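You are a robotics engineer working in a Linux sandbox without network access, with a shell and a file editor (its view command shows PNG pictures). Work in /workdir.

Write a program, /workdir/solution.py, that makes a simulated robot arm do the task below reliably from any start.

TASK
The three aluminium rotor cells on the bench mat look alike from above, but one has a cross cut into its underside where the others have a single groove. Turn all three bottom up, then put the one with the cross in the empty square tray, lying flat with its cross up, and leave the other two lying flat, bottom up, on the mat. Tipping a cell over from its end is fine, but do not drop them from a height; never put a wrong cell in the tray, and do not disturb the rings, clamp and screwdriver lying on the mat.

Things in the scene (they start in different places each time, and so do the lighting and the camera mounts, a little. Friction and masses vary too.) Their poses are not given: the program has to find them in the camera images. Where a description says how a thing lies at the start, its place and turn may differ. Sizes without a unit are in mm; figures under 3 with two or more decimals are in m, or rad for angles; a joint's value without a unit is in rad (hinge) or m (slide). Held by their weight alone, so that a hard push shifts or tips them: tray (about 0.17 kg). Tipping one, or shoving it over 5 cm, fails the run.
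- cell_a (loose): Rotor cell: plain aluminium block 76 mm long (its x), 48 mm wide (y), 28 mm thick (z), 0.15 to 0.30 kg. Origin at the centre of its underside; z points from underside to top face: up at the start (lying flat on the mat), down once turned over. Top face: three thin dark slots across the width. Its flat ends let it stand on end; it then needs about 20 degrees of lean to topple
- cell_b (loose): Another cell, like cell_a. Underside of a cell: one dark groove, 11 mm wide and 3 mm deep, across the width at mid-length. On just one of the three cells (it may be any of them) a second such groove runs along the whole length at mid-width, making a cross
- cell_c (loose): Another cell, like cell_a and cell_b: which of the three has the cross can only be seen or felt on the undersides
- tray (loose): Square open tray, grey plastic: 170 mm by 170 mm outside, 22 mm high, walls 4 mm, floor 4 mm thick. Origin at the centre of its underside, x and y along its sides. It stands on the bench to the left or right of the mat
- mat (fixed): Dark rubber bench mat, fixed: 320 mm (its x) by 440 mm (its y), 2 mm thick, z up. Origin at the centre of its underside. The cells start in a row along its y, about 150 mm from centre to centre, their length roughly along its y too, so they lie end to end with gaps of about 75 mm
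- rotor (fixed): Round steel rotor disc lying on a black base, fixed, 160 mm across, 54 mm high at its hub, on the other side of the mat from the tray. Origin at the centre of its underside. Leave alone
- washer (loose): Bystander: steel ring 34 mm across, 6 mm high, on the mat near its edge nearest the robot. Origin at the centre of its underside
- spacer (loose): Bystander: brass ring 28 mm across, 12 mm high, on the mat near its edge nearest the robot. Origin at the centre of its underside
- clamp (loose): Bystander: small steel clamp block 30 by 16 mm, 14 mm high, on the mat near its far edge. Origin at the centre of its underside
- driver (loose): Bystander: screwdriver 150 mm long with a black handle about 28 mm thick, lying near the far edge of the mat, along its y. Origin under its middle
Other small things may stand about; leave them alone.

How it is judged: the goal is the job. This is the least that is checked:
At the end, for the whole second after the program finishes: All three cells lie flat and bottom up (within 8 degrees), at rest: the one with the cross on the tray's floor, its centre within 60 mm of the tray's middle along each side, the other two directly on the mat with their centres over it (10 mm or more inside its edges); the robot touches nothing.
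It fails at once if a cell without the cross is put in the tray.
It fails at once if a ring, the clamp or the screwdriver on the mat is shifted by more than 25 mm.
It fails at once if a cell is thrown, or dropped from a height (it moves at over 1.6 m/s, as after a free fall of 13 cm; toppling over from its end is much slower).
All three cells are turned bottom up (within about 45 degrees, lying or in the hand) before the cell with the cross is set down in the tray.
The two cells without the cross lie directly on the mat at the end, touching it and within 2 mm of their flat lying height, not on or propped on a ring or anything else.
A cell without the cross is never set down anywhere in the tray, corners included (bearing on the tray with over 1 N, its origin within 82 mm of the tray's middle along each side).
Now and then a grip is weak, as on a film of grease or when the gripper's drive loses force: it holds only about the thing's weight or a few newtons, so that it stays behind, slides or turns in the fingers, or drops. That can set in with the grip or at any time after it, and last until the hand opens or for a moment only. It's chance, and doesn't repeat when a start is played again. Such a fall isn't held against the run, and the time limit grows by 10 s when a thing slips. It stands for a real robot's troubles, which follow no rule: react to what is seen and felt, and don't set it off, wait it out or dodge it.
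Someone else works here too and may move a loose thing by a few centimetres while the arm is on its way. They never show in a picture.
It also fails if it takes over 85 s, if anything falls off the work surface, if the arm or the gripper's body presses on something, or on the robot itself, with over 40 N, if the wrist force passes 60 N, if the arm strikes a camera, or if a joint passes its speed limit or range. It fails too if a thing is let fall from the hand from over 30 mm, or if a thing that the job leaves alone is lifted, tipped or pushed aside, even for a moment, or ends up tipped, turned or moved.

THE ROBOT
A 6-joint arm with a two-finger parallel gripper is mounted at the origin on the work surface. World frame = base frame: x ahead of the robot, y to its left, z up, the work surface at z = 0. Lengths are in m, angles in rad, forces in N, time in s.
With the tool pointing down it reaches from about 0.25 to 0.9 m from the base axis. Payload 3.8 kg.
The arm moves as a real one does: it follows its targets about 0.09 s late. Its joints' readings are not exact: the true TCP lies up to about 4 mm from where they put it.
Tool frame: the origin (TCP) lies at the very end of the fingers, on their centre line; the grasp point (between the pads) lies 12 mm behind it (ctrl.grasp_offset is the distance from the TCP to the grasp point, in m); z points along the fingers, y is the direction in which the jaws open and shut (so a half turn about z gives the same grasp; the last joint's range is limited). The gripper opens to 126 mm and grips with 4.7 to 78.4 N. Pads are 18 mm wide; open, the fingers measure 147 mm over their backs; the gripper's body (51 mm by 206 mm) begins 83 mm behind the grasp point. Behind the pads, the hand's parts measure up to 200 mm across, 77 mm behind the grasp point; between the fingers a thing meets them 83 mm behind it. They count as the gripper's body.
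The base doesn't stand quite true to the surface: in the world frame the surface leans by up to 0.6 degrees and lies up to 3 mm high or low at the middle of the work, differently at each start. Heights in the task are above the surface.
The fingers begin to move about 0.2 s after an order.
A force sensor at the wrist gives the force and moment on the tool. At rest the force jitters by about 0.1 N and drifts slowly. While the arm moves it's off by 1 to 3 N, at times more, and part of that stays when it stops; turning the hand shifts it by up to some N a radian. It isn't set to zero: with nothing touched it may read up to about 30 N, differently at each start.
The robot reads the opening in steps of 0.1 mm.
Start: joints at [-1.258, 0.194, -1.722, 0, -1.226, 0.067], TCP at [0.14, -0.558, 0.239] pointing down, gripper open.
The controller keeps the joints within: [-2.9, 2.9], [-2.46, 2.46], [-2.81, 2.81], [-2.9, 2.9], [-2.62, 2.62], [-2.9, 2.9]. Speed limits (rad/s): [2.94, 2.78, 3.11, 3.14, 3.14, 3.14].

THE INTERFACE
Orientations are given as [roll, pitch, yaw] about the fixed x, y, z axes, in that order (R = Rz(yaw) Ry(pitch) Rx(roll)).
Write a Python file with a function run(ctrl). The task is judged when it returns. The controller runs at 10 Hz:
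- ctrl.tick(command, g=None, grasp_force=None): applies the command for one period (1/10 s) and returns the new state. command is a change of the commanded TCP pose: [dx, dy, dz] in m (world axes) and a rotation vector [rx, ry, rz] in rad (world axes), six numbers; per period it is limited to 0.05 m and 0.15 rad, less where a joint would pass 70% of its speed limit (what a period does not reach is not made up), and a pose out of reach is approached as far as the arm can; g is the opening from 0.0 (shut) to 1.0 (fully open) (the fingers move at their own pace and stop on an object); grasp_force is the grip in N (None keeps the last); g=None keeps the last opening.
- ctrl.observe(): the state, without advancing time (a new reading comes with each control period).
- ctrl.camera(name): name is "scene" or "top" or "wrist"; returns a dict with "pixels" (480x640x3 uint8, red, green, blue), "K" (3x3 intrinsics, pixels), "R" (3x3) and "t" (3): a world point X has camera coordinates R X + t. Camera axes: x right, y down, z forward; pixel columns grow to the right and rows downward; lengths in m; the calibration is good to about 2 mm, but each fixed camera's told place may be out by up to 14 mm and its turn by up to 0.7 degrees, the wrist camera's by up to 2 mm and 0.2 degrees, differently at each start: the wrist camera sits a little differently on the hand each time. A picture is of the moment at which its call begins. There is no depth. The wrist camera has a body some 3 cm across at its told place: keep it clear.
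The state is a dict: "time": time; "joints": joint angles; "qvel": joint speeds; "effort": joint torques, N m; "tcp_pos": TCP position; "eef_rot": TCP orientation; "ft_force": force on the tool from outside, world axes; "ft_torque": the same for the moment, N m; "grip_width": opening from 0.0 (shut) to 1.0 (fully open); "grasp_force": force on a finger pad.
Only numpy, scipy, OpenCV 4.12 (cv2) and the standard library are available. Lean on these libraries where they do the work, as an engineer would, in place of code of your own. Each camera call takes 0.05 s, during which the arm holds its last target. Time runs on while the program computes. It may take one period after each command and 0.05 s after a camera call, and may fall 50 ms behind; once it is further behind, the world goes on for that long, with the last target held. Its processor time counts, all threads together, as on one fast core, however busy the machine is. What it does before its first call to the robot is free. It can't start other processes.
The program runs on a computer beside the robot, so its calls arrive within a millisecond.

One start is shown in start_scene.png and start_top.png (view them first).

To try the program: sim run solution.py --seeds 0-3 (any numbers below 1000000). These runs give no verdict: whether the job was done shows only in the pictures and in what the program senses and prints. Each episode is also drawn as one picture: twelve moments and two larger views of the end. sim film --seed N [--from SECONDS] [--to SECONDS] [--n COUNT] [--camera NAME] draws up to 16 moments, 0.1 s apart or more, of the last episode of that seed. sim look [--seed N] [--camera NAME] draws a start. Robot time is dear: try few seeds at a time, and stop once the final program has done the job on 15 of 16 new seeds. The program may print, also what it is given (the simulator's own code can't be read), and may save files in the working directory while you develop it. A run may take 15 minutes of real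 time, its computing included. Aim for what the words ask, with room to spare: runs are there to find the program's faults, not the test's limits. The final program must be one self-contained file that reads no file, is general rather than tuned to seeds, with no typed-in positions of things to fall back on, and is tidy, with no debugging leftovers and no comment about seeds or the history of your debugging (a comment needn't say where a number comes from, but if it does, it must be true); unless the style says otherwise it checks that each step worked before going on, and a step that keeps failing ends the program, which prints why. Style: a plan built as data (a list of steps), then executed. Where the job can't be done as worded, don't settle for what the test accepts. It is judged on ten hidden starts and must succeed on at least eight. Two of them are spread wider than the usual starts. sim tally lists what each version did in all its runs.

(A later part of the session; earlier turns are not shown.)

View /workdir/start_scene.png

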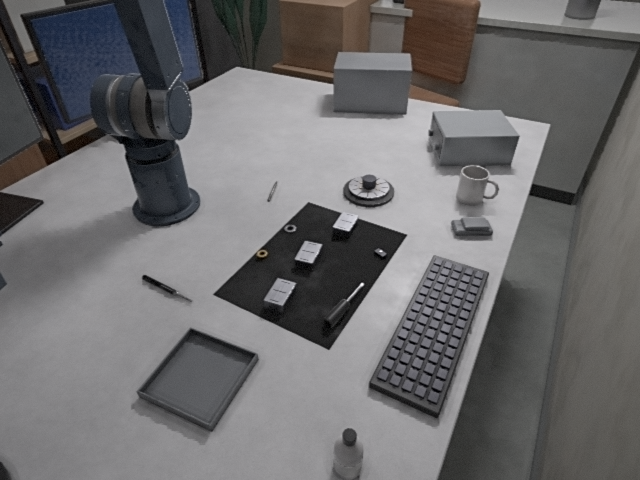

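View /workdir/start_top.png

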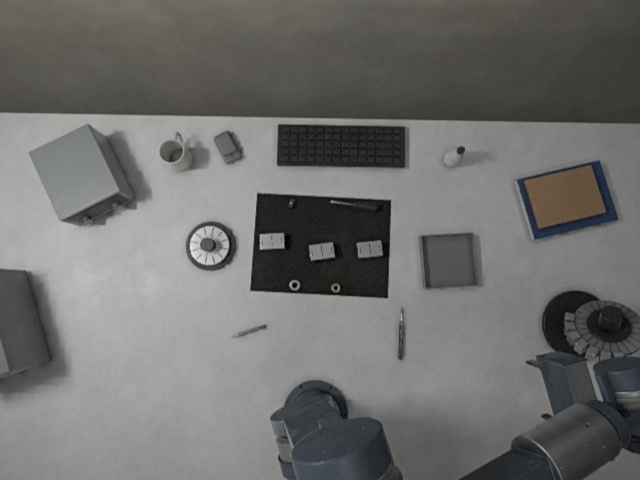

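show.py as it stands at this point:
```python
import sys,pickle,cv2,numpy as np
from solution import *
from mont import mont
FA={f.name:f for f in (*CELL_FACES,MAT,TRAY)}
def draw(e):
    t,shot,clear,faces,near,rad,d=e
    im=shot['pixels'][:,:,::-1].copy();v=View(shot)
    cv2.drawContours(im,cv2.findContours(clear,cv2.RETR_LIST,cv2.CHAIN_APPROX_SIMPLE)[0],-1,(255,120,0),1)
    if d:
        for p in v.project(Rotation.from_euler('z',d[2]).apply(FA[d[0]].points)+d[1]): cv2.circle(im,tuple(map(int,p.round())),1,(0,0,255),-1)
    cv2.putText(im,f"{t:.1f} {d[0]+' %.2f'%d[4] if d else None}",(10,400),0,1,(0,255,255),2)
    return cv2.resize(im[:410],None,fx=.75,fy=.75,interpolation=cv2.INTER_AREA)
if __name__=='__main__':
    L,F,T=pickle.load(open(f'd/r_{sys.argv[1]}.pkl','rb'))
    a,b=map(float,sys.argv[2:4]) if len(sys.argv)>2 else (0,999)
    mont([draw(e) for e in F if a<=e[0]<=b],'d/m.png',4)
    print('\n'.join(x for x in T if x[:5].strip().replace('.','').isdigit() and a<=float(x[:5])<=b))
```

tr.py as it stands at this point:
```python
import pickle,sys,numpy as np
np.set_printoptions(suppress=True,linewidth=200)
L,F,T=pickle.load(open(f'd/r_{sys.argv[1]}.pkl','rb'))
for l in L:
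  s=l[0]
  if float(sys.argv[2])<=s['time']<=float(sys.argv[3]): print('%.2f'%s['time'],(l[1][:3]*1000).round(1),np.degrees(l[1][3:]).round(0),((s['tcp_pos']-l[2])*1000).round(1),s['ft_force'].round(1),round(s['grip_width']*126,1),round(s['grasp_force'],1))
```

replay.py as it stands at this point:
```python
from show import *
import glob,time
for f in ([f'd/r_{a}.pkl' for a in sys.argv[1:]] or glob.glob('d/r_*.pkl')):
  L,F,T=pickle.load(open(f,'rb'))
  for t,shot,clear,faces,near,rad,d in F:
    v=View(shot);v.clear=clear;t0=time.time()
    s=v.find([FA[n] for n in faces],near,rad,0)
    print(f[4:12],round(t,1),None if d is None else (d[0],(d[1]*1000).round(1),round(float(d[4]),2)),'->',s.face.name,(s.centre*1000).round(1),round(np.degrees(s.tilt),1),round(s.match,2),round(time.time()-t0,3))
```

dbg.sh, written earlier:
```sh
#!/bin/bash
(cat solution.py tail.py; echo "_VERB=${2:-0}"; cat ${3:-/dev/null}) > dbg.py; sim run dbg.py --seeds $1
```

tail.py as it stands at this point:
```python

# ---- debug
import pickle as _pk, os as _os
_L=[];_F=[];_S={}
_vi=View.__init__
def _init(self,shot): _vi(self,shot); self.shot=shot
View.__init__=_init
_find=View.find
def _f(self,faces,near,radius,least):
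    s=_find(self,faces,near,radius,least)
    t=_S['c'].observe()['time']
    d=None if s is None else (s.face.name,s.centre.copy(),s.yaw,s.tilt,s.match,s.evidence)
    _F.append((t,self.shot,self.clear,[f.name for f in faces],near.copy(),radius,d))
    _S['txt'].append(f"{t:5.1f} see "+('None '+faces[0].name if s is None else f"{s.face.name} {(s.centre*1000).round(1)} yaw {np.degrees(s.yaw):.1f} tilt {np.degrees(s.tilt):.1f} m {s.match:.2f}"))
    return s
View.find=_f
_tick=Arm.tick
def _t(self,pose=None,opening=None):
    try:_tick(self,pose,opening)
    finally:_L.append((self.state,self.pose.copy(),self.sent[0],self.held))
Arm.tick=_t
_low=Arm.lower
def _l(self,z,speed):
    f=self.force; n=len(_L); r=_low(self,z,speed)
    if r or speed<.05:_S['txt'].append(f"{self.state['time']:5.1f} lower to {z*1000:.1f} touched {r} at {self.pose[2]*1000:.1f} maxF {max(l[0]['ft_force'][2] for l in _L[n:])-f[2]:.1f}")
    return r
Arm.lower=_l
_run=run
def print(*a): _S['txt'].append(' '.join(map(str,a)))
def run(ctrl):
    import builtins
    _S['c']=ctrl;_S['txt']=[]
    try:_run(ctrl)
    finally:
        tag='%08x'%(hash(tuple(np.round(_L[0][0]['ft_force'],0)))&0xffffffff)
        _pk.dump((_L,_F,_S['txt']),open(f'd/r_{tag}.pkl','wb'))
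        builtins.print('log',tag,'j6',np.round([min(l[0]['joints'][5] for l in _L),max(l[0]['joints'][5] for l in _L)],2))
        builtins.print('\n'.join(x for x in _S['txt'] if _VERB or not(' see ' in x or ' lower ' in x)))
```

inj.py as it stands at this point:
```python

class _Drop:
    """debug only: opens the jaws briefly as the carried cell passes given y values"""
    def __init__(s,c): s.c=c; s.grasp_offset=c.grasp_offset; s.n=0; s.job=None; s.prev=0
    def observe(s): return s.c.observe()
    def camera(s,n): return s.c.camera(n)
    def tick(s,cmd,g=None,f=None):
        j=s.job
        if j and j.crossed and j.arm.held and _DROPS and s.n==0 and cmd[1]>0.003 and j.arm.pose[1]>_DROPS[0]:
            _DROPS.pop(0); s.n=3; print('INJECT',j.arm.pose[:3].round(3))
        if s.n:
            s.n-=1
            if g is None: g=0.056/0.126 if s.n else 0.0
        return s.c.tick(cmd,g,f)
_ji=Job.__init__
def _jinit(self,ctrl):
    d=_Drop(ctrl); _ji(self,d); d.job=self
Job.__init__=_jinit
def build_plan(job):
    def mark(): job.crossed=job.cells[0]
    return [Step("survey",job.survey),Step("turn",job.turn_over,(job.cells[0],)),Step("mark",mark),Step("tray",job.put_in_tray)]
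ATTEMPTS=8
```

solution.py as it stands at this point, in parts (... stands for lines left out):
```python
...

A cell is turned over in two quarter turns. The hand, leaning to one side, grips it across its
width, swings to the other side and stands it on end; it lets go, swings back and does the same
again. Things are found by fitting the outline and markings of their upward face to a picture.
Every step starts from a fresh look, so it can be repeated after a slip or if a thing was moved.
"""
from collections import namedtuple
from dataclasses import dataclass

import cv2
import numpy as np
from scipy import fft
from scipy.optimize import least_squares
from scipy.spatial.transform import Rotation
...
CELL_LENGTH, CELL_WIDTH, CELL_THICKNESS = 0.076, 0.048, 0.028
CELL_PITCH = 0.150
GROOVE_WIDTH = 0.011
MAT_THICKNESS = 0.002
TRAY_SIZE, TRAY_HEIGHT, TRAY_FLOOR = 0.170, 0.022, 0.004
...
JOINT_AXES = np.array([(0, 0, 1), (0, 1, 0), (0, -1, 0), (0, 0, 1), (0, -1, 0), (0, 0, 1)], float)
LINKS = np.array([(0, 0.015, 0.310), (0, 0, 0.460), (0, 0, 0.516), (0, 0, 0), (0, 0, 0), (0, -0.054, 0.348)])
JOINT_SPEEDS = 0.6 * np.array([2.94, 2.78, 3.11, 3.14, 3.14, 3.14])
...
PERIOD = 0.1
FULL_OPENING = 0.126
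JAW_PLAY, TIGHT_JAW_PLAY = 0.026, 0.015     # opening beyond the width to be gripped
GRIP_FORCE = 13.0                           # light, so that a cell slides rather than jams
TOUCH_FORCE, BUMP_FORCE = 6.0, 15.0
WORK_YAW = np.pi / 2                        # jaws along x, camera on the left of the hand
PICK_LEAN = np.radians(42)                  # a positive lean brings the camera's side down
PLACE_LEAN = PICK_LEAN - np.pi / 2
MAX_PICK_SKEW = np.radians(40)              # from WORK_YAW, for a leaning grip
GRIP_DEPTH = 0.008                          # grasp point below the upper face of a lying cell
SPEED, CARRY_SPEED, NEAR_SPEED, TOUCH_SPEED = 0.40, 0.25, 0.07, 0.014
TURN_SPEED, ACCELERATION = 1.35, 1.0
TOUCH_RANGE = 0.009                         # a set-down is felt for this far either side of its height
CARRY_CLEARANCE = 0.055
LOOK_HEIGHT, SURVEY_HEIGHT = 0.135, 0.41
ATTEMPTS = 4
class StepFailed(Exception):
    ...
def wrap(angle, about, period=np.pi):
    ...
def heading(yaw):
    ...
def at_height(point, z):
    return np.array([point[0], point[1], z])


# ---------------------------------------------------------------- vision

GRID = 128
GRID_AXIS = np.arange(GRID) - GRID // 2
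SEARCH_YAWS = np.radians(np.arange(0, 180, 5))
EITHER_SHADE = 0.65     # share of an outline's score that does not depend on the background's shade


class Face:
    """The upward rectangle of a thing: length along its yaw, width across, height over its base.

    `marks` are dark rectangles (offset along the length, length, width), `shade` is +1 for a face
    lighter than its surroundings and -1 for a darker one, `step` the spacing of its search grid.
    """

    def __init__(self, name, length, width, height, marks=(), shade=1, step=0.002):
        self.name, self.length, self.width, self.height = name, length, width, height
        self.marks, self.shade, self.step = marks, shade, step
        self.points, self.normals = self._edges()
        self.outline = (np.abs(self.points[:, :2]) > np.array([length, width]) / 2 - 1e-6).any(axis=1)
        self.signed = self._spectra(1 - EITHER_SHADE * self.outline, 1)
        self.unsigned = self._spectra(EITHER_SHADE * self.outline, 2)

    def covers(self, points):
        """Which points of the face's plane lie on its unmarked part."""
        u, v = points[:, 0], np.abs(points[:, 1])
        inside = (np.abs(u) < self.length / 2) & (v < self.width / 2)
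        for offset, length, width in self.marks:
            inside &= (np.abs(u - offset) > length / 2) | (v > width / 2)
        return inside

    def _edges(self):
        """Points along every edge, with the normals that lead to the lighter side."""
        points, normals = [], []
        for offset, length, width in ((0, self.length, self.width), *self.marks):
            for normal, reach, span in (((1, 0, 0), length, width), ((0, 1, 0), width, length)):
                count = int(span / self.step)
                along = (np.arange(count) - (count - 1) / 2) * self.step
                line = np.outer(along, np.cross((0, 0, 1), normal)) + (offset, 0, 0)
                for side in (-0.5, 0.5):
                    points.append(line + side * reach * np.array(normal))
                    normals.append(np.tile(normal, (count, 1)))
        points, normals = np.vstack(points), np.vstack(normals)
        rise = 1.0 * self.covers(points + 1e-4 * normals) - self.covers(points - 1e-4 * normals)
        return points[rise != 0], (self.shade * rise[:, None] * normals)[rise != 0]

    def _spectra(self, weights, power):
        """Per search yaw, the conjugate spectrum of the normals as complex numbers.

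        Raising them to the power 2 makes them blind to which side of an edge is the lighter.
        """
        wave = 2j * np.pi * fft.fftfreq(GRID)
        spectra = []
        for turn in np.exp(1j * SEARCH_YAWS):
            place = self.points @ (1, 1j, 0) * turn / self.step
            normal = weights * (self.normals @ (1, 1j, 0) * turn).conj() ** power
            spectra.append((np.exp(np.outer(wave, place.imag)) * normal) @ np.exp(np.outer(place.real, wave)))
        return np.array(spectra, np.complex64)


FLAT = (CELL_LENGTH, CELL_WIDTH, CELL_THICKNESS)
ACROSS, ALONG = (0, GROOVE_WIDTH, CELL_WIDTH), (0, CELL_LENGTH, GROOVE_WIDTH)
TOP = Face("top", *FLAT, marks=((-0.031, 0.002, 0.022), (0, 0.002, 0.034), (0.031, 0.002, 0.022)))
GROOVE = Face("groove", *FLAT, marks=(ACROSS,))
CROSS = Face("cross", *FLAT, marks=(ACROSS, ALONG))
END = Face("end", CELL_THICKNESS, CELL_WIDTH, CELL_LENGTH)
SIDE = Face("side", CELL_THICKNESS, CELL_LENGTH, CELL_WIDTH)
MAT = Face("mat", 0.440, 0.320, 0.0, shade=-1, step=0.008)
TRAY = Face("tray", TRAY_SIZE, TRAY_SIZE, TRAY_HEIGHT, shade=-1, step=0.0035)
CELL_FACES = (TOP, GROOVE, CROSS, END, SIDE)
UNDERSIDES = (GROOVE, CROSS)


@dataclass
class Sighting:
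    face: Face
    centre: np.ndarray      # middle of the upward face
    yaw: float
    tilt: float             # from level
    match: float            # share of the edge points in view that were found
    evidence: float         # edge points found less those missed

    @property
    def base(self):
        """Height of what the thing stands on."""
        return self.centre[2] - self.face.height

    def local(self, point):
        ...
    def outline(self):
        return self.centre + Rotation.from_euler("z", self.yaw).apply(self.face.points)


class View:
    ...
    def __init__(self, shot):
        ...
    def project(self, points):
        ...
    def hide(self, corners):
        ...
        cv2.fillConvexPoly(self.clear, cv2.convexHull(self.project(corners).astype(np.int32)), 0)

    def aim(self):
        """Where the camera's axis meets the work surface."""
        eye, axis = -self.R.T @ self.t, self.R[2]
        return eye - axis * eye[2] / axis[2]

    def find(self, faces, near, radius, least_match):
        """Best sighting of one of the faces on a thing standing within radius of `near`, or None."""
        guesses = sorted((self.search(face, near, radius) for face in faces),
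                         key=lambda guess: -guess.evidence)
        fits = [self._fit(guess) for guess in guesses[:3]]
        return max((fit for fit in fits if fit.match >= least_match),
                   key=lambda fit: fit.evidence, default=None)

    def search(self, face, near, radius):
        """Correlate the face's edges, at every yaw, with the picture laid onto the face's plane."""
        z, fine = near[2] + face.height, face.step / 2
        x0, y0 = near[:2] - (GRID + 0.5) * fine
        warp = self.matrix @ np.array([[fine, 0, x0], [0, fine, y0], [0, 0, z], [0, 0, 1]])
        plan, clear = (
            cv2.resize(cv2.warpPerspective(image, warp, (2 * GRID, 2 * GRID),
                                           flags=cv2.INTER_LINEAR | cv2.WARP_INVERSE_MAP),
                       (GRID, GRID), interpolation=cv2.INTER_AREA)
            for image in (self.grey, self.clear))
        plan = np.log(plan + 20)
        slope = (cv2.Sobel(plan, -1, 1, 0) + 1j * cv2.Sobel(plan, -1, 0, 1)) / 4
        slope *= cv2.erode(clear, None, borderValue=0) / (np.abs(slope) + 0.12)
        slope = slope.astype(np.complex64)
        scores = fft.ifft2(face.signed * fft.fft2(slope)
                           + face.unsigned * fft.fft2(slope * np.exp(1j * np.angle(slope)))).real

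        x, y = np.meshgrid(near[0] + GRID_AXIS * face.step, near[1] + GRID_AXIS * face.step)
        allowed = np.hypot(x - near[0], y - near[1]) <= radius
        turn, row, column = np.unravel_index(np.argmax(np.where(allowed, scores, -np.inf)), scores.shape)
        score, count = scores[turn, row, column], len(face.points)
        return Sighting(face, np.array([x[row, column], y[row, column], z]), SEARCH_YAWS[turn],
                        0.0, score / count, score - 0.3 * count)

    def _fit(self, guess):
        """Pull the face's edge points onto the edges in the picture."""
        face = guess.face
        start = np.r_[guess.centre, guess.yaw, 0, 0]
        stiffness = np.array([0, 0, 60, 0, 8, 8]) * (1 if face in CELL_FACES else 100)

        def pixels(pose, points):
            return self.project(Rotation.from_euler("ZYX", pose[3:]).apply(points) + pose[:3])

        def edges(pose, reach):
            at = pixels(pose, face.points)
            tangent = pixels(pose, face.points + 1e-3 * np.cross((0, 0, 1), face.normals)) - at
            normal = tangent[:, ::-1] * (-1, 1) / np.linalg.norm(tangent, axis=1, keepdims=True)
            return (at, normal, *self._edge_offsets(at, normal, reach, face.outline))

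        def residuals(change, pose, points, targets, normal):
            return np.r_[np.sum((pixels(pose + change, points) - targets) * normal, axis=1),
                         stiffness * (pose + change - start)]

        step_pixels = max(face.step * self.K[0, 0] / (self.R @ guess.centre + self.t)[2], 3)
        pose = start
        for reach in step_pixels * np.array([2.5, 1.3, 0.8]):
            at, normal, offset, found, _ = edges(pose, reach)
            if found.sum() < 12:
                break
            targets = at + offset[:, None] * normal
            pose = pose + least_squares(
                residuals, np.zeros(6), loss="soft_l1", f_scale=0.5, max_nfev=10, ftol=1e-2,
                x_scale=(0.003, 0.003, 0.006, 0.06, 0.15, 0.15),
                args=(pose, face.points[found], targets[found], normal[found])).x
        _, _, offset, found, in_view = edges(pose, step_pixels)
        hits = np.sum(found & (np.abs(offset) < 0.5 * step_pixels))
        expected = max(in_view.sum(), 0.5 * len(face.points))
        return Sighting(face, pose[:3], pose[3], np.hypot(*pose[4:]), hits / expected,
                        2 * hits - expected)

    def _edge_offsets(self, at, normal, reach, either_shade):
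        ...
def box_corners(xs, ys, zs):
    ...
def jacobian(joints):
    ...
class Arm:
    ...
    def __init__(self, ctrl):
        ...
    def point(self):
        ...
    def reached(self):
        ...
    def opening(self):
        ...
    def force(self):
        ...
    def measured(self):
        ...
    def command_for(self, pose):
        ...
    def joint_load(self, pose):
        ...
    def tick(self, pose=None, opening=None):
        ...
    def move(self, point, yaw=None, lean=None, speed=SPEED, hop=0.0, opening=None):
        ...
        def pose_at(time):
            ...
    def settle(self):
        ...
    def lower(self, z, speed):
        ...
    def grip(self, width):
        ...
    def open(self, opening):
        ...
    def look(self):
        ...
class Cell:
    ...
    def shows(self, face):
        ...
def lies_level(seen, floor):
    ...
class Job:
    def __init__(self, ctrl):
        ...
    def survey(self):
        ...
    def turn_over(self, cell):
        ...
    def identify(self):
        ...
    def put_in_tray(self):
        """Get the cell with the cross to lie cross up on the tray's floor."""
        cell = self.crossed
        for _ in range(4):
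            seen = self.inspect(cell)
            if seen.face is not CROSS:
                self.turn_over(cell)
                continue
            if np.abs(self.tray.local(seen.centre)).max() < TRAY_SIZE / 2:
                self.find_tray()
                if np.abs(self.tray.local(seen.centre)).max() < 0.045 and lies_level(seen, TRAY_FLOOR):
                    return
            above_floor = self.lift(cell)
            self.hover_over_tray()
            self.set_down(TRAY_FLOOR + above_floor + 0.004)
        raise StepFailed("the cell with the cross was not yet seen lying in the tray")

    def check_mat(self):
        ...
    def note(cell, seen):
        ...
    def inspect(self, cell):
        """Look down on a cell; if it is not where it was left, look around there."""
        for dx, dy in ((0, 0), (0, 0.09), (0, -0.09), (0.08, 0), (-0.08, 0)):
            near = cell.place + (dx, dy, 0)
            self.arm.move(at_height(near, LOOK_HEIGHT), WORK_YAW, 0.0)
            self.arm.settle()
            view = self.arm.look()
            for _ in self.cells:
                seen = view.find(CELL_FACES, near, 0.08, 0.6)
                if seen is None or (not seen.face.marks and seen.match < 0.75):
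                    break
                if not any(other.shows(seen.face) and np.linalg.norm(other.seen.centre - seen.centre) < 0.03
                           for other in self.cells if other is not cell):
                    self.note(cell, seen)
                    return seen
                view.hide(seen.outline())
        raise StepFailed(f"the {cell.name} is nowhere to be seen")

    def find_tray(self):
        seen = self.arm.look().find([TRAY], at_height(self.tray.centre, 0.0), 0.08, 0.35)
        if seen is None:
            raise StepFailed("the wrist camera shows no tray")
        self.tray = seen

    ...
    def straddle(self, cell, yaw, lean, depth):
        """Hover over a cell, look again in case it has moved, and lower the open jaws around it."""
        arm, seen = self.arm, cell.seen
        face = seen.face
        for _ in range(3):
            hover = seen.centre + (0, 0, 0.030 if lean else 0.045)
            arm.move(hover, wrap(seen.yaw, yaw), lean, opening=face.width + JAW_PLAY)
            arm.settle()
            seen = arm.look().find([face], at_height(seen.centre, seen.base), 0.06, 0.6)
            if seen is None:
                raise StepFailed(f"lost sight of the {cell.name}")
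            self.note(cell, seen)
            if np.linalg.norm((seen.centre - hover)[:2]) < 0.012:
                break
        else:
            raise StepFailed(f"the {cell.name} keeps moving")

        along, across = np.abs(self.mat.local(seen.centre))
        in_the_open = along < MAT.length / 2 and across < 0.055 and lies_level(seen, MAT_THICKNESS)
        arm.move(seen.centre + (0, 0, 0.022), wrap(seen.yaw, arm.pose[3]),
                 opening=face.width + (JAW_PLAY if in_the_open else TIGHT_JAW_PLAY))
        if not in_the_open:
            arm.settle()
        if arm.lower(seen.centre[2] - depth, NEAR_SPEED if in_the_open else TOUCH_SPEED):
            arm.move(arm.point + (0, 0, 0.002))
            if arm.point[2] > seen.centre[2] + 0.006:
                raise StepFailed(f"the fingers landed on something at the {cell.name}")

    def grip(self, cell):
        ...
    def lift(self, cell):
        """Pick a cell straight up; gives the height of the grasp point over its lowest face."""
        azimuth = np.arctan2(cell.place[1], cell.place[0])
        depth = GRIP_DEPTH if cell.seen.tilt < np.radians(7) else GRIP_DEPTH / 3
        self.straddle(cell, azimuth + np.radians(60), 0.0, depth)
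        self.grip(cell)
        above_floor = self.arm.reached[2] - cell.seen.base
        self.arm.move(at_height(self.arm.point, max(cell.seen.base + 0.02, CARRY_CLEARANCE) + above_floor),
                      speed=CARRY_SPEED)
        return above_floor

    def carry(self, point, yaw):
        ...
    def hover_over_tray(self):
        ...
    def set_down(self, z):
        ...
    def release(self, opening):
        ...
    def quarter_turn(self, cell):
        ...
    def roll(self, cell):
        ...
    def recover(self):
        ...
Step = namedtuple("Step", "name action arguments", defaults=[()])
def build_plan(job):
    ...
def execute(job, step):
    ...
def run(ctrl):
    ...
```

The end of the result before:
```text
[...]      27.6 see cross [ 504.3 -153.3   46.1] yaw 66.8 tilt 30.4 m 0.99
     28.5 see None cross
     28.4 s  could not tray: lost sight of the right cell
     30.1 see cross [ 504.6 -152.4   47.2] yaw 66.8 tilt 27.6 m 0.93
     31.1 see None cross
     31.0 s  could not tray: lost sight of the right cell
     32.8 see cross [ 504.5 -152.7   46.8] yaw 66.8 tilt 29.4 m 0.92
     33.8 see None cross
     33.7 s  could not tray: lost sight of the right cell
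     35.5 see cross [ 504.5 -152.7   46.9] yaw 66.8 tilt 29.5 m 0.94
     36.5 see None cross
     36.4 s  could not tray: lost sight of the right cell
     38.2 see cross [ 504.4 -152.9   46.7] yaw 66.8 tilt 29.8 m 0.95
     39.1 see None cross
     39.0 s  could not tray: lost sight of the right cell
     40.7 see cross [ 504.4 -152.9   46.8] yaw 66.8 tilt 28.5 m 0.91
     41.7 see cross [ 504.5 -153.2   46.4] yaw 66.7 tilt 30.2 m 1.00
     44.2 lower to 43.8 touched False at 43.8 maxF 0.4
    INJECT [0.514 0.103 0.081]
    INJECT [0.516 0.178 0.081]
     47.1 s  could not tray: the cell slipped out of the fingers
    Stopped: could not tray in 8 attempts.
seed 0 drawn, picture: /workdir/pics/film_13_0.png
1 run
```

```bash
cd /workdir; python3 show.py 951ae652 22 34 >/dev/null; python3 tr.py 951ae652 20.2 21.5;python3 tr.py 951ae652 45.9 47.2
```

View /workdir/d/m.png

View /workdir/pics/film_13_0.png

```text
20.20 [ 522.7 -240.9   73. ] [90.  0.] [ -2.8   0.6 -11.8] [  3.4   4.5 -19. ] 47.8 13.0
20.30 [ 522.7 -240.9   74.7] [90.  0.] [ 0.5 -0.6 -0.1] [  4.    5.1 -18.2] 47.8 13.0
20.40 [ 522.6 -237.3   74.7] [90.  0.] [ 0.8 -4.3  2.1] [  3.1   4.9 -20.7] 47.8 13.0
20.50 [ 522.6 -226.6   74.7] [90.  0.] [  1.2 -13.5   2.1] [  3.8   3.  -20.2] 47.8 13.0
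20.60 [ 522.6 -208.7   74.7] [91.  0.] [  0.4 -19.9   1.4] [  4.8   3.2 -20.4] 47.8 13.0
20.70 [ 522.5 -184.6   74.7] [91.  0.] [ -1.9 -22.9   0.6] [  4.2   4.2 -21.3] 47.8 13.0
20.80 [ 522.5 -159.6   74.7] [91.  0.] [ -2.1 -22.9   0.6] [  3.1   4.1 -20.1] 47.8 13.0
20.90 [ 522.4 -134.6   74.7] [91.  0.] [ -1.9 -22.4   1. ] [  3.7   4.7 -21.2] 47.8 13.0
21.00 [ 522.3 -109.6   74.7] [91.  0.] [ -1.5 -22.3   1.3] [  3.    4.4 -18.4] 54.7 0.0
21.10 [522.3 -84.6  74.7] [92.  0.] [ -1.3 -22.4   1.4] [  4.6   4.9 -18.3] 55.8 0.0
21.20 [522.2 -59.6  74.7] [92.  0.] [ -1.3 -22.4   1.4] [  4.    4.3 -17.6] 42.1 0.0
21.30 [522.2 -34.6  74.7] [92.  0.] [ -1.3 -22.5   1.4] [  3.3   5.9 -18.9] 20.7 0.0
21.40 [522.2 -34.6  74.7] [92.  0.] [-1.3 -1.9  1.5] [  3.8   8.3 -18.8] 3.4 0.0
21.50 [522.2 -34.6  74.7] [92.  0.] [-0.5  1.4  1.5] [  3.7   4.8 -18.9] 0.5 0.0
45.98 [510.9  27.9  81. ] [77.  0.] [ -2.  -22.9   1.8] [  3.5   4.8 -21. ] 47.8 13.0
46.08 [511.7  52.9  81. ] [79.  0.] [ -3.8 -23.2   1.8] [  2.7   4.8 -20.5] 47.8 13.0
46.17 [512.6  77.9  81. ] [80.  0.] [ -4.2 -23.4   2.8] [  2.8   4.7 -19.8] 47.8 13.0
46.27 [513.5 102.9  81. ] [82.  0.] [ -2.8 -23.3   3.5] [  4.3   4.2 -20.5] 47.8 13.0
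46.38 [514.4 127.9  81. ] [83.  0.] [ -1.4 -23.    3.7] [  3.3   5.6 -20.6] 47.8 13.0
46.48 [515.3 152.9  81. ] [85.  0.] [ -0.9 -22.9   3.8] [  4.1   6.1 -19.8] 54.6 0.0
46.58 [516.2 177.8  81. ] [86.  0.] [ -0.8 -22.9   3.9] [  3.5   5.3 -17.9] 55.8 0.0
46.67 [517.  202.8  81. ] [88.  0.] [ -0.8 -22.9   4. ] [  2.9   6.  -19.1] 42.1 0.0
46.77 [517.9 227.8  81. ] [89.  0.] [ -0.7 -22.9   4. ] [  2.4   5.8 -18.2] 52.8 0.0
46.88 [518.8 252.8  81. ] [91.  0.] [ -0.7 -22.9   4.1] [  3.3   6.1 -18.6] 55.6 0.0
46.98 [519.7 277.8  81. ] [92.  0.] [ -0.6 -22.9   4.2] [  4.    6.  -18.9] 42.1 0.0
47.08 [520.5 299.9  81. ] [94.  0.] [ -0.4 -20.5   4.3] [  3.3   4.6 -17. ] 20.7 0.0
```

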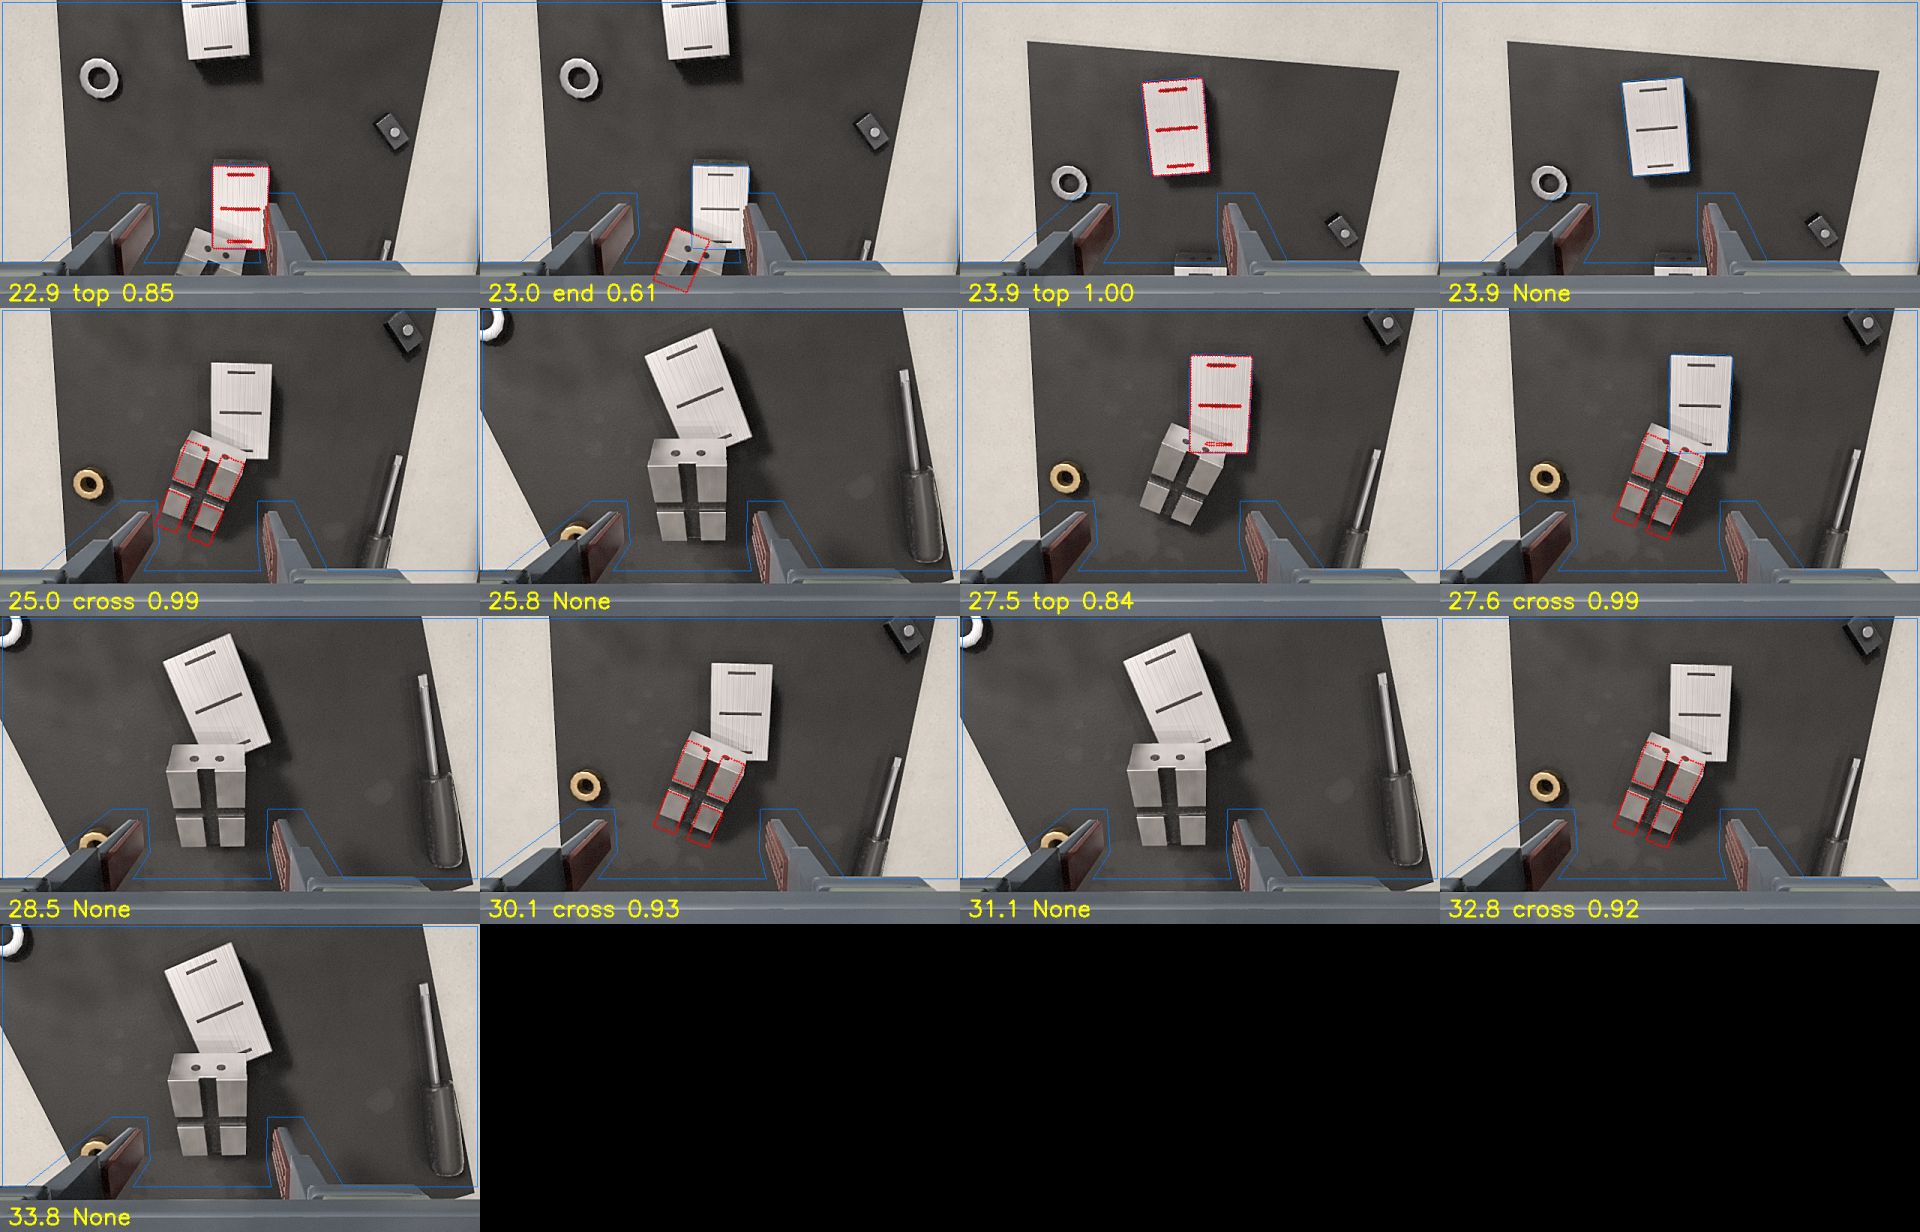

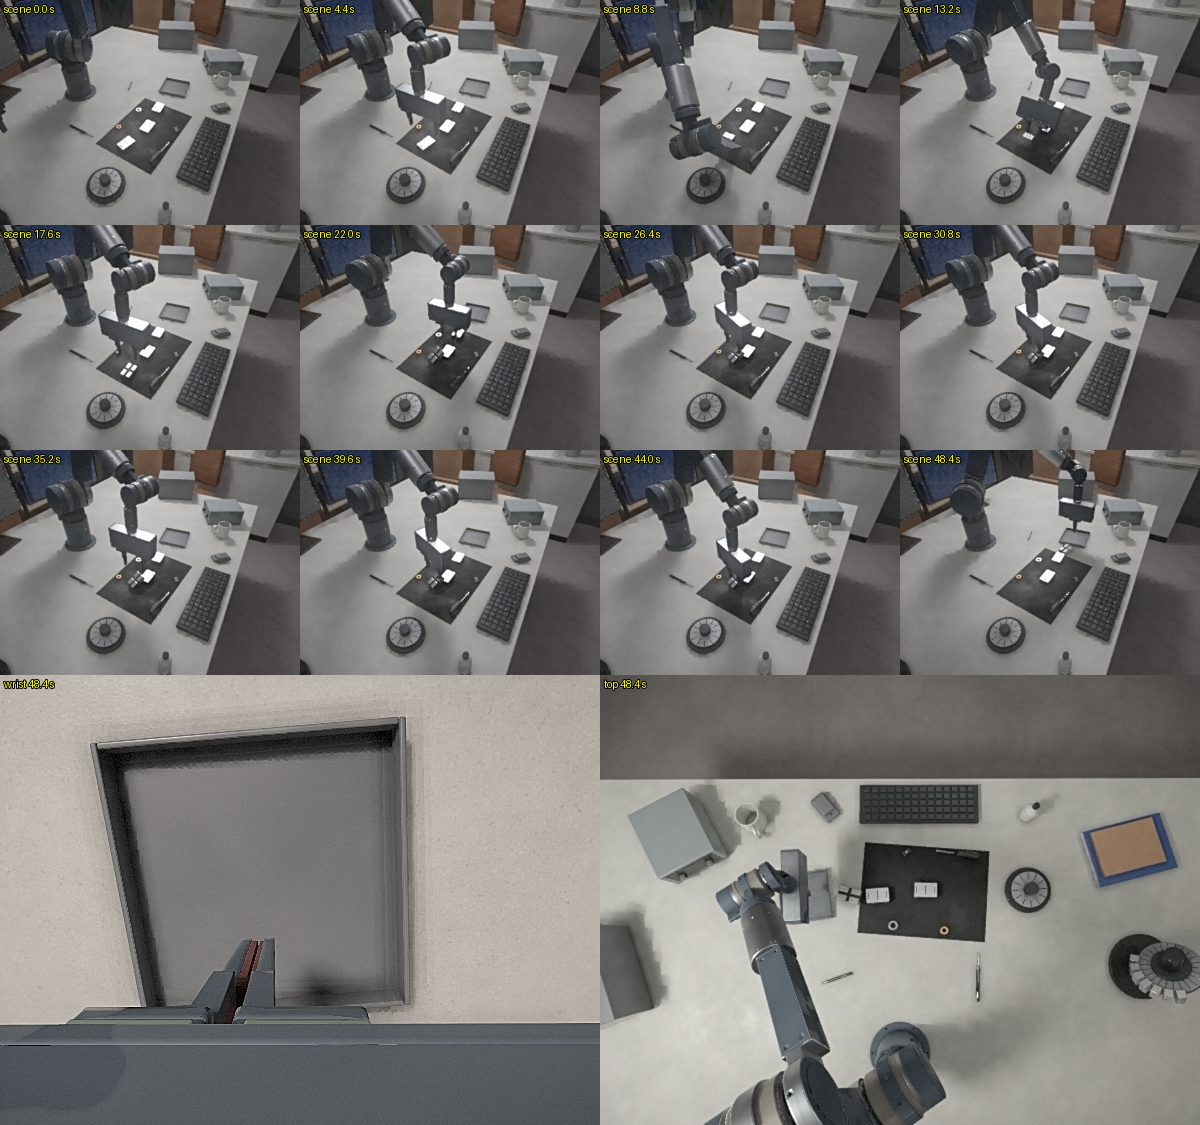

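```bash
cd /workdir; python3 - <<'E'
s=open('solution.py').read()
def rep(a,b):
    global s
    assert s.count(a)==1,a
    s=s.replace(a,b)
def between(a,b,new):
    global s
    i=s.index(a);j=s.index(b,i);s=s[:i]+new+s[j:]
rep("from dataclasses import dataclass","from dataclasses import dataclass, replace")
rep("    tilt: float             # from level\n","    slant: tuple            # pitch and roll\n")
rep('''    @property
    def base(self):''','''    @property
    def tilt(self):
        return np.hypot(*self.slant)

    @property
    def base(self):''')
rep('Rotation.from_euler("z", self.yaw).apply(self.face.points)','Rotation.from_euler("ZYX", [self.yaw, *self.slant]).apply(self.face.points)')
rep('''SEARCH_YAWS = np.radians(np.arange(0, 180, 5))
''','''SEARCH_YAWS = np.radians(np.arange(0, 180, 5))
PROPPED_SLANTS = np.radians([(25, 0), (-25, 0), (0, 25), (0, -25)])
''')
between("    def find(self","    def search(",'''    def find(self, faces, near, radius, least_match, expected=None):
        """Best sighting of one of the faces on a thing standing within radius of `near`, or None."""
        guesses = sorted((self.search(face, near, radius) for face in faces),
                         key=lambda guess: -guess.evidence)[:3]
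        fits = [self._fit(guess) for guess in guesses + ([expected] if expected else [])]
        if max(fit.match for fit in fits) < 0.9:
            fits += [self._fit(replace(guess, slant=slant))
                     for guess in guesses if guess.face.marks for slant in PROPPED_SLANTS]
        return max((fit for fit in fits if fit.match >= least_match),
                   key=lambda fit: fit.evidence, default=None)

''')
rep("0.0, score / count,","(0, 0), score / count,")
rep("start = np.r_[guess.centre, guess.yaw, 0, 0]","start = np.r_[guess.centre, guess.yaw, guess.slant]")
rep("np.hypot(*pose[4:])","pose[4:]")
rep("np.array([2.5, 1.3, 0.8])","np.array([3, 2, 1.3, 0.8])")
rep("seen.base), 0.06, 0.6)","seen.base), 0.06, 0.6, expected=seen)")
rep('''        for dx, dy in ((0, 0), (0, 0.09), (0, -0.09), (0.08, 0), (-0.08, 0)):
''','''        back = np.copysign(0.09, cell.spot[1] - cell.place[1])
        for dx, dy in ((0, 0), (0, back), (0, -back), (0.08, 0), (-0.08, 0), (0, 2 * back)):
''')
rep('''                if not any(other.shows(seen.face) and np.linalg.norm(other.seen.centre - seen.centre) < 0.03
                           for other in self.cells if other is not cell):
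''','''                if not self.is_another(cell, seen):
''')
rep('''    def find_tray(self):''','''    def is_another(self, cell, seen):
        """Whether a sighting is of one of the other cells, going by its underside or else its place."""
        if self.crossed and seen.face in UNDERSIDES and CROSS in (seen.face, cell is self.crossed and CROSS):
            return (seen.face is CROSS) != (cell is self.crossed)
        return any(other.shows(seen.face) and np.linalg.norm(other.seen.centre - seen.centre) < 0.03
                   for other in self.cells if other is not cell)

    def find_tray(self):''')
rep('''        if self.crossed and seen.face in UNDERSIDES and CROSS in (seen.face, cell is self.crossed and CROSS):
            return (seen.face is CROSS) != (cell is self.crossed)
''','''        if self.crossed and seen.face in UNDERSIDES and (seen.face is CROSS) != (cell is self.crossed):
            return True
''')
rep('''gives the height of the grasp point over its lowest face''','''gives the height of the grasp point over its lowest point''')
rep('''        above_floor = self.arm.reached[2] - cell.seen.base
        self.arm.move(at_height(self.arm.point, max(cell.seen.base + 0.02, CARRY_CLEARANCE) + above_floor),
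                      speed=CARRY_SPEED)
''','''        lowest = cell.seen.outline()[:, 2].min() - cell.seen.face.height * np.cos(cell.seen.tilt)
        above_floor = self.arm.reached[2] - lowest
        self.arm.move(at_height(self.arm.point, max(lowest + 0.02, CARRY_CLEARANCE) + above_floor),
                      speed=CARRY_SPEED)
''')
rep("TRAY_FLOOR + above_floor + 0.004","TRAY_FLOOR + above_floor")
open('solution.py','w').write(s)
t=open('tail.py').read().replace('radius,least)','radius,least,expected=None)',1).replace('radius,least)','radius,least,expected)').replace('self.clear,[','self.clear.copy(),[');open('tail.py','w').write(t)
E
python3 replay.py 951ae652; python3 replay.py > d/all.txt; awk '{print $(NF-1)}' d/all.txt | sort -n | head -30 | tr '\n' ' '
```

```text
951ae652 0.1 ('mat', array([547.1, -85. ,   0. ]), 1.0) -> mat [547.2 -85.1   0. ] 0.0 1.0 0.034
951ae652 2.8 ('mat', array([534.6, -85.9,   1.7]), 1.0) -> mat [534.6 -85.9   1.7] 0.0 1.0 0.023
951ae652 2.8 ('top', array([ 501.6, -237.7,   27.3]), 1.0) -> top [ 501.6 -237.7   27.2] 0.8 1.0 0.03
951ae652 2.8 ('top', array([537.8, -88.9,  33.8]), 1.0) -> top [537.8 -88.9  33.8] 0.8 1.0 0.021
951ae652 2.8 ('top', array([519.,  74.,  34.]), 1.0) -> top [519.   74.   34.2] 0.4 1.0 0.03
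951ae652 4.2 ('top', array([ 502.5, -236.2,   26. ]), 1.0) -> top [ 502.5 -236.2   26. ] 1.7 1.0 0.109
951ae652 5.6 ('top', array([ 502.7, -237.3,   29.8]), 0.99) -> top [ 502.7 -237.3   29.8] 0.5 1.0 0.029
951ae652 10.4 ('end', array([ 523.2, -228.5,   74.1]), 0.92) -> end [ 523.1 -228.5   74. ] 2.2 0.92 0.028
951ae652 17.1 ('cross', array([ 522.5, -240.6,   31.2]), 1.0) -> cross [ 522.5 -240.6   31.3] 0.9 1.0 0.083
951ae652 17.6 ('cross', array([ 522.4, -240.7,   30.9]), 1.0) -> cross [ 522.4 -240.7   30.9] 1.1 1.0 0.073
951ae652 18.3 ('cross', array([ 522.7, -240.9,   30.5]), 1.0) -> cross [ 522.7 -240.8   30.5] 0.7 1.0 0.019
951ae652 22.9 ('top', array([539. , -89.4,  30.1]), 0.85) -> end [ 509.  -115.7   72.5] 1.2 0.63 0.066
951ae652 23.0 ('end', array([ 509.1, -115.4,   73.2]), 0.61) -> end [ 509.  -115.7   72.5] 1.2 0.63 0.068
951ae652 23.9 ('top', array([520.6,  74. ,  32.2]), 1.0) -> side [569.   61.3  50. ] 0.0 0.33 0.107
951ae652 23.9 None -> side [569.   61.3  50. ] 0.0 0.33 0.107
951ae652 25.0 ('cross', array([ 504.4, -153.1,   46.7]), 0.99) -> cross [ 504.4 -153.2   46.5] 30.2 0.99 0.074
951ae652 25.8 None -> cross [ 504.5 -153.2   46.4] 30.3 1.0 0.024
951ae652 27.5 ('top', array([538.8, -88.5,  30.8]), 0.84) -> cross [ 504.3 -153.3   46.1] 30.4 0.99 0.078
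951ae652 27.6 ('cross', array([ 504.3, -153.3,   46.1]), 0.99) -> cross [ 504.3 -153.3   46.1] 30.4 0.99 0.081
951ae652 28.5 None -> cross [ 504.6 -153.1   46.7] 30.2 1.0 0.023
951ae652 30.1 ('cross', array([ 504.6, -152.4,   47.2]), 0.93) -> cross [ 504.3 -153.2   46.2] 30.5 0.99 0.074
951ae652 31.1 None -> cross [ 504.5 -153.1   46.6] 30.2 1.0 0.025
951ae652 32.8 ('cross', array([ 504.5, -152.7,   46.8]), 0.92) -> cross [ 504.3 -153.3   46.1] 30.4 0.99 0.077
951ae652 33.8 None -> cross [ 504.4 -153.3   46.3] 30.3 1.0 0.072
951ae652 35.5 ('cross', array([ 504.5, -152.7,   46.9]), 0.94) -> cross [ 504.3 -153.2   46.2] 30.4 0.98 0.074
951ae652 36.5 None -> cross [ 504.5 -153.2   46.4] 30.4 1.0 0.071
951ae652 38.2 ('cross', array([ 504.4, -152.9,   46.7]), 0.95) -> cross [ 504.3 -153.2   46.2] 30.4 0.99 0.072
951ae652 39.1 None -> cross [ 504.7 -152.8   46.9] 29.5 0.95 0.025
951ae652 40.7 ('cross', array([ 504.4, -152.9,   46.8]), 0.91) -> cross [ 504.3 -153.3   46. ] 30.5 1.0 0.072
951ae652 41.7 ('cross', array([ 504.5, -153.2,   46.4]), 1.0) -> cross [ 504.5 -153.1   46.6] 30.1 1.0 0.022
0.0 0.33 0.33 0.48 0.63 0.63 0.76 0.78 0.78 0.8 0.81 0.82 0.82 0.84 0.85 0.86 0.87 0.89 0.89 0.9 0.9 0.9 0.9 0.9 0.9 0.9 0.91 0.91 0.92 0.92
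```

```bash
cd /workdir; awk '$(NF-2)>4 || $(NF-1)<0.88' d/all.txt | grep -v 951ae652; (cat inj.py; echo "_DROPS=[-0.16,0.12,0.0]") > inj1.py; sed -i 's/j.arm.pose\[1\]>_DROPS\[0\]:/j.arm.pose[1]>_DROPS[0]:/' inj1.py; ./dbg.sh 0 1 inj1.py | tail -n +18
```

```text
0da1e870 53.3 ('tray', array([456.7, 299.2,  21.1]), 0.86) -> tray [455.6 299.7  17.6] 1.1 0.85 0.021
1eb30135 0.1 None -> tray [ 544.3 -440.1   22. ] 0.0 0.0 0.026
1eb30135 0.1 ('tray', array([532. , 327.1,  22. ]), 0.75) -> tray [533.  319.6  22.1] 0.0 0.48 0.016
fbd7116a 49.3 ('tray', array([476.3, 369.9,  15.4]), 0.83) -> tray [476.2 369.9  15.4] 0.0 0.82 0.021
de008da7 56.1 ('tray', array([ 556.8, -370.9,   13.6]), 0.86) -> tray [ 556.9 -370.9   13.6] 0.1 0.84 0.022
b1a89e4f 51.5 ('tray', array([ 471.3, -402.4,   11.4]), 0.8) -> tray [ 471.4 -403.5   11.3] 0.1 0.81 0.024
b1a89e4f 52.1 ('tray', array([ 477.3, -396.6,   23.8]), 0.69) -> tray [ 471.4 -395.1   11.7] 0.0 0.86 0.021
b1a89e4f 55.5 ('tray', array([ 478.1, -396.1,   27.6]), 0.8) -> tray [ 478.  -396.    27.3] 0.1 0.78 0.028
7ceccde3 37.3 ('end', array([529.8, 125.6,  77.3]), 0.9) -> end [529.8 125.6  77.3] 5.9 0.9 0.018
7ceccde3 48.6 ('tray', array([537.2, 315.4,  22. ]), 0.53) -> tray [539.9 314.8  27.6] 0.0 0.8 0.021
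7ceccde3 52.1 ('tray', array([540.4, 314.3,  31.6]), 0.78) -> tray [540.4 314.3  31.6] 0.0 0.78 0.018
47d0d1e5 48.9 ('tray', array([ 558.7, -351.1,   11.8]), 0.84) -> tray [ 558.5 -351.2   11.3] 0.0 0.87 0.022
31cf914f 50.7 ('tray', array([550.5, 395.8,  11.2]), 0.75) -> tray [550.6 395.8  11.1] 0.0 0.76 0.019
31cf914f 51.3 ('tray', array([551. , 395.4,  10.9]), 0.81) -> tray [551.  395.4  11. ] 0.0 0.82 0.019
     17.0 s  done: mark
     17.5 see cross [ 522.2 -240.9   31.1] yaw 90.3 tilt 0.6 m 1.00
     18.2 see cross [ 522.4 -241.2   30.5] yaw 90.3 tilt 0.5 m 1.00
    INJECT [ 0.522 -0.16   0.075]
     21.2 s  could not tray: the cell slipped out of the fingers
     22.9 see top [539.1 -89.5  29.8] yaw 88.6 tilt 2.2 m 0.81
     23.0 see end [ 510.3 -114.4   73.9] yaw 160.1 tilt 0.5 m 0.66
     23.8 see cross [ 507.6 -150.4   48.3] yaw 70.1 tilt 32.9 m 0.96
     24.7 see cross [ 507.6 -150.7   47.5] yaw 70.0 tilt 33.4 m 1.00
     27.2 lower to 44.9 touched False at 44.9 maxF 0.9
    INJECT [0.516 0.13  0.097]
    INJECT [0.518 0.205 0.097]
     30.3 s  could not tray: the cell slipped out of the fingers
     31.8 see None top
     32.7 see cross [516.5 196.1  28.7] yaw 66.8 tilt 0.5 m 0.99
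     33.5 see cross [516.4 196.5  29.3] yaw 66.7 tilt 0.9 m 0.92
     36.3 lower to 21.3 touched False at 21.3 maxF 0.6
     38.5 see tray [517.2 324.8  15.5] yaw 7.8 tilt 0.0 m 0.93
     40.0 lower to 11.8 touched True at 26.4 maxF 27.6
     41.3 see cross [521.1 325.2  35.2] yaw 95.2 tilt 0.7 m 1.00
     41.4 see tray [521.9 324.6  25.1] yaw 7.9 tilt 0.0 m 0.95
     41.3 s  done: tray
    Finished.
seed 0 drawn, picture: /workdir/pics/film_14_0.png
1 run
```

```bash
cd /workdir; python3 - <<'E'
s=open('inj.py').read()
s=s.replace("if j and j.crossed and j.arm.held and _DROPS and s.n==0 and cmd[1]>0.003 and j.arm.pose[1]>_DROPS[0]:","if j and j.arm.held and _DROPS and j.arm.state['time']>s.prev+2 and _DROPS[0](j,cmd):\n            s.prev=j.arm.state['time']")
s+='''
_Y=lambda y:(lambda j,c:j.crossed and c[1]>0.003 and j.arm.pose[1]>y)
_A=lambda a,f:(lambda j,c:j.in_hand and j.in_hand.seen.face is f and j.arm.pose[4]<np.radians(a))
_DROPS=[_A(-8,TOP),_A(20,END),_Y(-0.135),_Y(0.17)]
'''
s=s.replace('job.crossed=job.cells[0]','job.crossed=job.cells[0]; _DROPS[:]=_DROPS[-2:]')
open('inj1.py','w').write(s)
E
./dbg.sh 0 1 inj1.py
```

```text
seed 0: ran (98.21 s, 0.66 s of it while the program computed)
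  peaks (forces smoothed over 0.04 s; joint_speed as a share of its limit): {'wrist_N': 28.55, 'joint_speed': 0.62}
  printed:
    log 951ae652 j6 [-2.53  0.06]
      0.1 see mat [547.2 -85.1   0. ] yaw 85.1 tilt 0.0 m 1.00
      2.8 see mat [534.6 -85.9   1.7] yaw 85.9 tilt 0.0 m 1.00
      2.8 see top [ 501.6 -237.7   27.2] yaw 74.5 tilt 0.8 m 1.00
      2.8 see top [537.8 -88.9  33.6] yaw 88.5 tilt 0.8 m 1.00
      2.9 see top [519.   74.   34.1] yaw 94.6 tilt 0.3 m 1.00
      2.8 s  done: survey
      4.3 see top [ 502.5 -236.2   26. ] yaw 74.4 tilt 1.7 m 1.00
      5.7 see top [ 502.7 -237.3   29.8] yaw 74.4 tilt 0.5 m 1.00
    INJECT [ 0.516 -0.236  0.057]
      8.7 s  could not turn: the cell slipped out of the fingers
     11.0 see top [ 521.4 -202.4   28.9] yaw 84.1 tilt 4.2 m 1.00
     12.2 see top [ 522.  -204.7   29.9] yaw 84.0 tilt 0.5 m 1.00
     16.6 lower to 25.9 touched True at 38.4 maxF 22.8
     17.1 see end [ 523.1 -228.7   73.5] yaw 91.1 tilt 3.0 m 0.92
    INJECT [ 0.523 -0.226  0.052]
     20.7 s  could not turn: the cell slipped out of the fingers
     22.4 see cross [ 513.7 -269.9   30.6] yaw 89.5 tilt 0.9 m 1.00
     22.4 s  done: turn
     22.4 s  done: mark
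     23.2 see cross [ 513.5 -269.9   30.3] yaw 89.4 tilt 1.5 m 1.00
     23.9 see cross [ 513.8 -269.9   30.2] yaw 89.4 tilt 0.9 m 0.98
    INJECT [ 0.516 -0.114  0.075]
     27.2 s  could not tray: the cell slipped out of the fingers
     28.9 see groove [514.3 -71.   13.1] yaw 178.3 tilt 8.9 m 0.66
     29.1 see end [519.7  55.5  97.1] yaw 94.4 tilt 0.6 m 0.61
     29.9 see top [538.6 -89.2  29.5] yaw 88.7 tilt 0.8 m 1.00
     30.0 see side [496.4 -79.6  46. ] yaw -1.2 tilt 3.8 m 0.91
     30.6 see top [538.6 -89.1  30.5] yaw 88.8 tilt 0.4 m 1.00
     30.6 see side [497.3 -79.6  48.6] yaw -2.0 tilt 1.7 m 0.97
     32.5 see side [496.2 -78.7  49.5] yaw -2.1 tilt 1.6 m 0.94
     34.3 s  could not tray: the cell slipped out of the fingers
     37.1 see top [538.7 -89.3  29.7] yaw 88.7 tilt 0.7 m 1.00
     37.2 see side [496.8 -81.   48.9] yaw -1.1 tilt 1.0 m 0.96
     37.7 see top [538.7 -89.2  29.9] yaw 88.6 tilt 0.6 m 1.00
     37.7 see side [496.9 -80.8  49.6] yaw -1.2 tilt 1.3 m 0.96
     39.6 see side [495.6 -80.2  49.4] yaw -1.4 tilt 2.6 m 0.95
     45.3 lower to 29.6 touched True at 40.1 maxF 22.3
     46.6 see side [ 523.8 -235.3   47.6] yaw 90.0 tilt 3.6 m 0.96
     47.4 see side [ 524.  -235.3   48. ] yaw 90.0 tilt 2.9 m 0.95
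     53.2 lower to 7.3 touched True at 23.4 maxF 26.4
     54.8 see top [ 522.1 -240.1   28.5] yaw 0.3 tilt 1.3 m 1.00
     56.7 see top [ 521.4 -239.4   28.4] yaw 0.3 tilt 0.9 m 1.00
     62.4 lower to 8.8 touched True at 19.8 maxF 29.4
     63.7 see top [ 523.7 -235.7   27.1] yaw 90.4 tilt 2.3 m 1.00
     65.0 see top [ 524.2 -237.2   29.8] yaw 90.2 tilt 0.3 m 0.98
     69.4 lower to 25.7 touched True at 38.5 maxF 26.2
     69.8 see end [ 522.5 -228.9   73.9] yaw 90.6 tilt 2.3 m 0.92
     74.7 lower to 4.9 touched True at 26.6 maxF 26.0
     76.4 see cross [ 522.7 -240.2   30.9] yaw 90.4 tilt 1.0 m 1.00
     76.8 see cross [ 522.7 -240.1   31.2] yaw 90.4 tilt 0.3 m 1.00
     77.6 see cross [ 523.  -240.3   30.8] yaw 90.4 tilt 0.6 m 1.00
     79.5 s  could not tray: the cell slipped out of the fingers
     80.9 see cross [ 518.5 -239.5   30.8] yaw 90.5 tilt 1.0 m 1.00
     81.7 see cross [ 518.8 -239.5   30.5] yaw 90.5 tilt 0.8 m 1.00
    INJECT [0.521 0.192 0.075]
     86.1 s  could not tray: the cell slipped out of the fingers
     87.7 see None top
     88.6 see cross [520.5 204.8  41.6] yaw 93.0 tilt 19.6 m 0.98
     89.3 see cross [520.8 204.7  41.7] yaw 93.0 tilt 19.4 m 0.94
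     91.8 lower to 39.0 touched False at 39.0 maxF 0.2
     94.0 see tray [522.  321.6  24.8] yaw 8.2 tilt 0.0 m 0.94
     95.5 lower to 28.2 touched True at 43.1 maxF 6.7
     96.8 see cross [520.7 330.7  35.2] yaw 95.0 tilt 0.6 m 1.00
     96.9 see tray [522.  321.7  25.3] yaw 8.2 tilt 0.0 m 0.96
     96.8 s  done: tray
    Finished.
seed 0 drawn, picture: /workdir/pics/film_15_0.png
1 run
```

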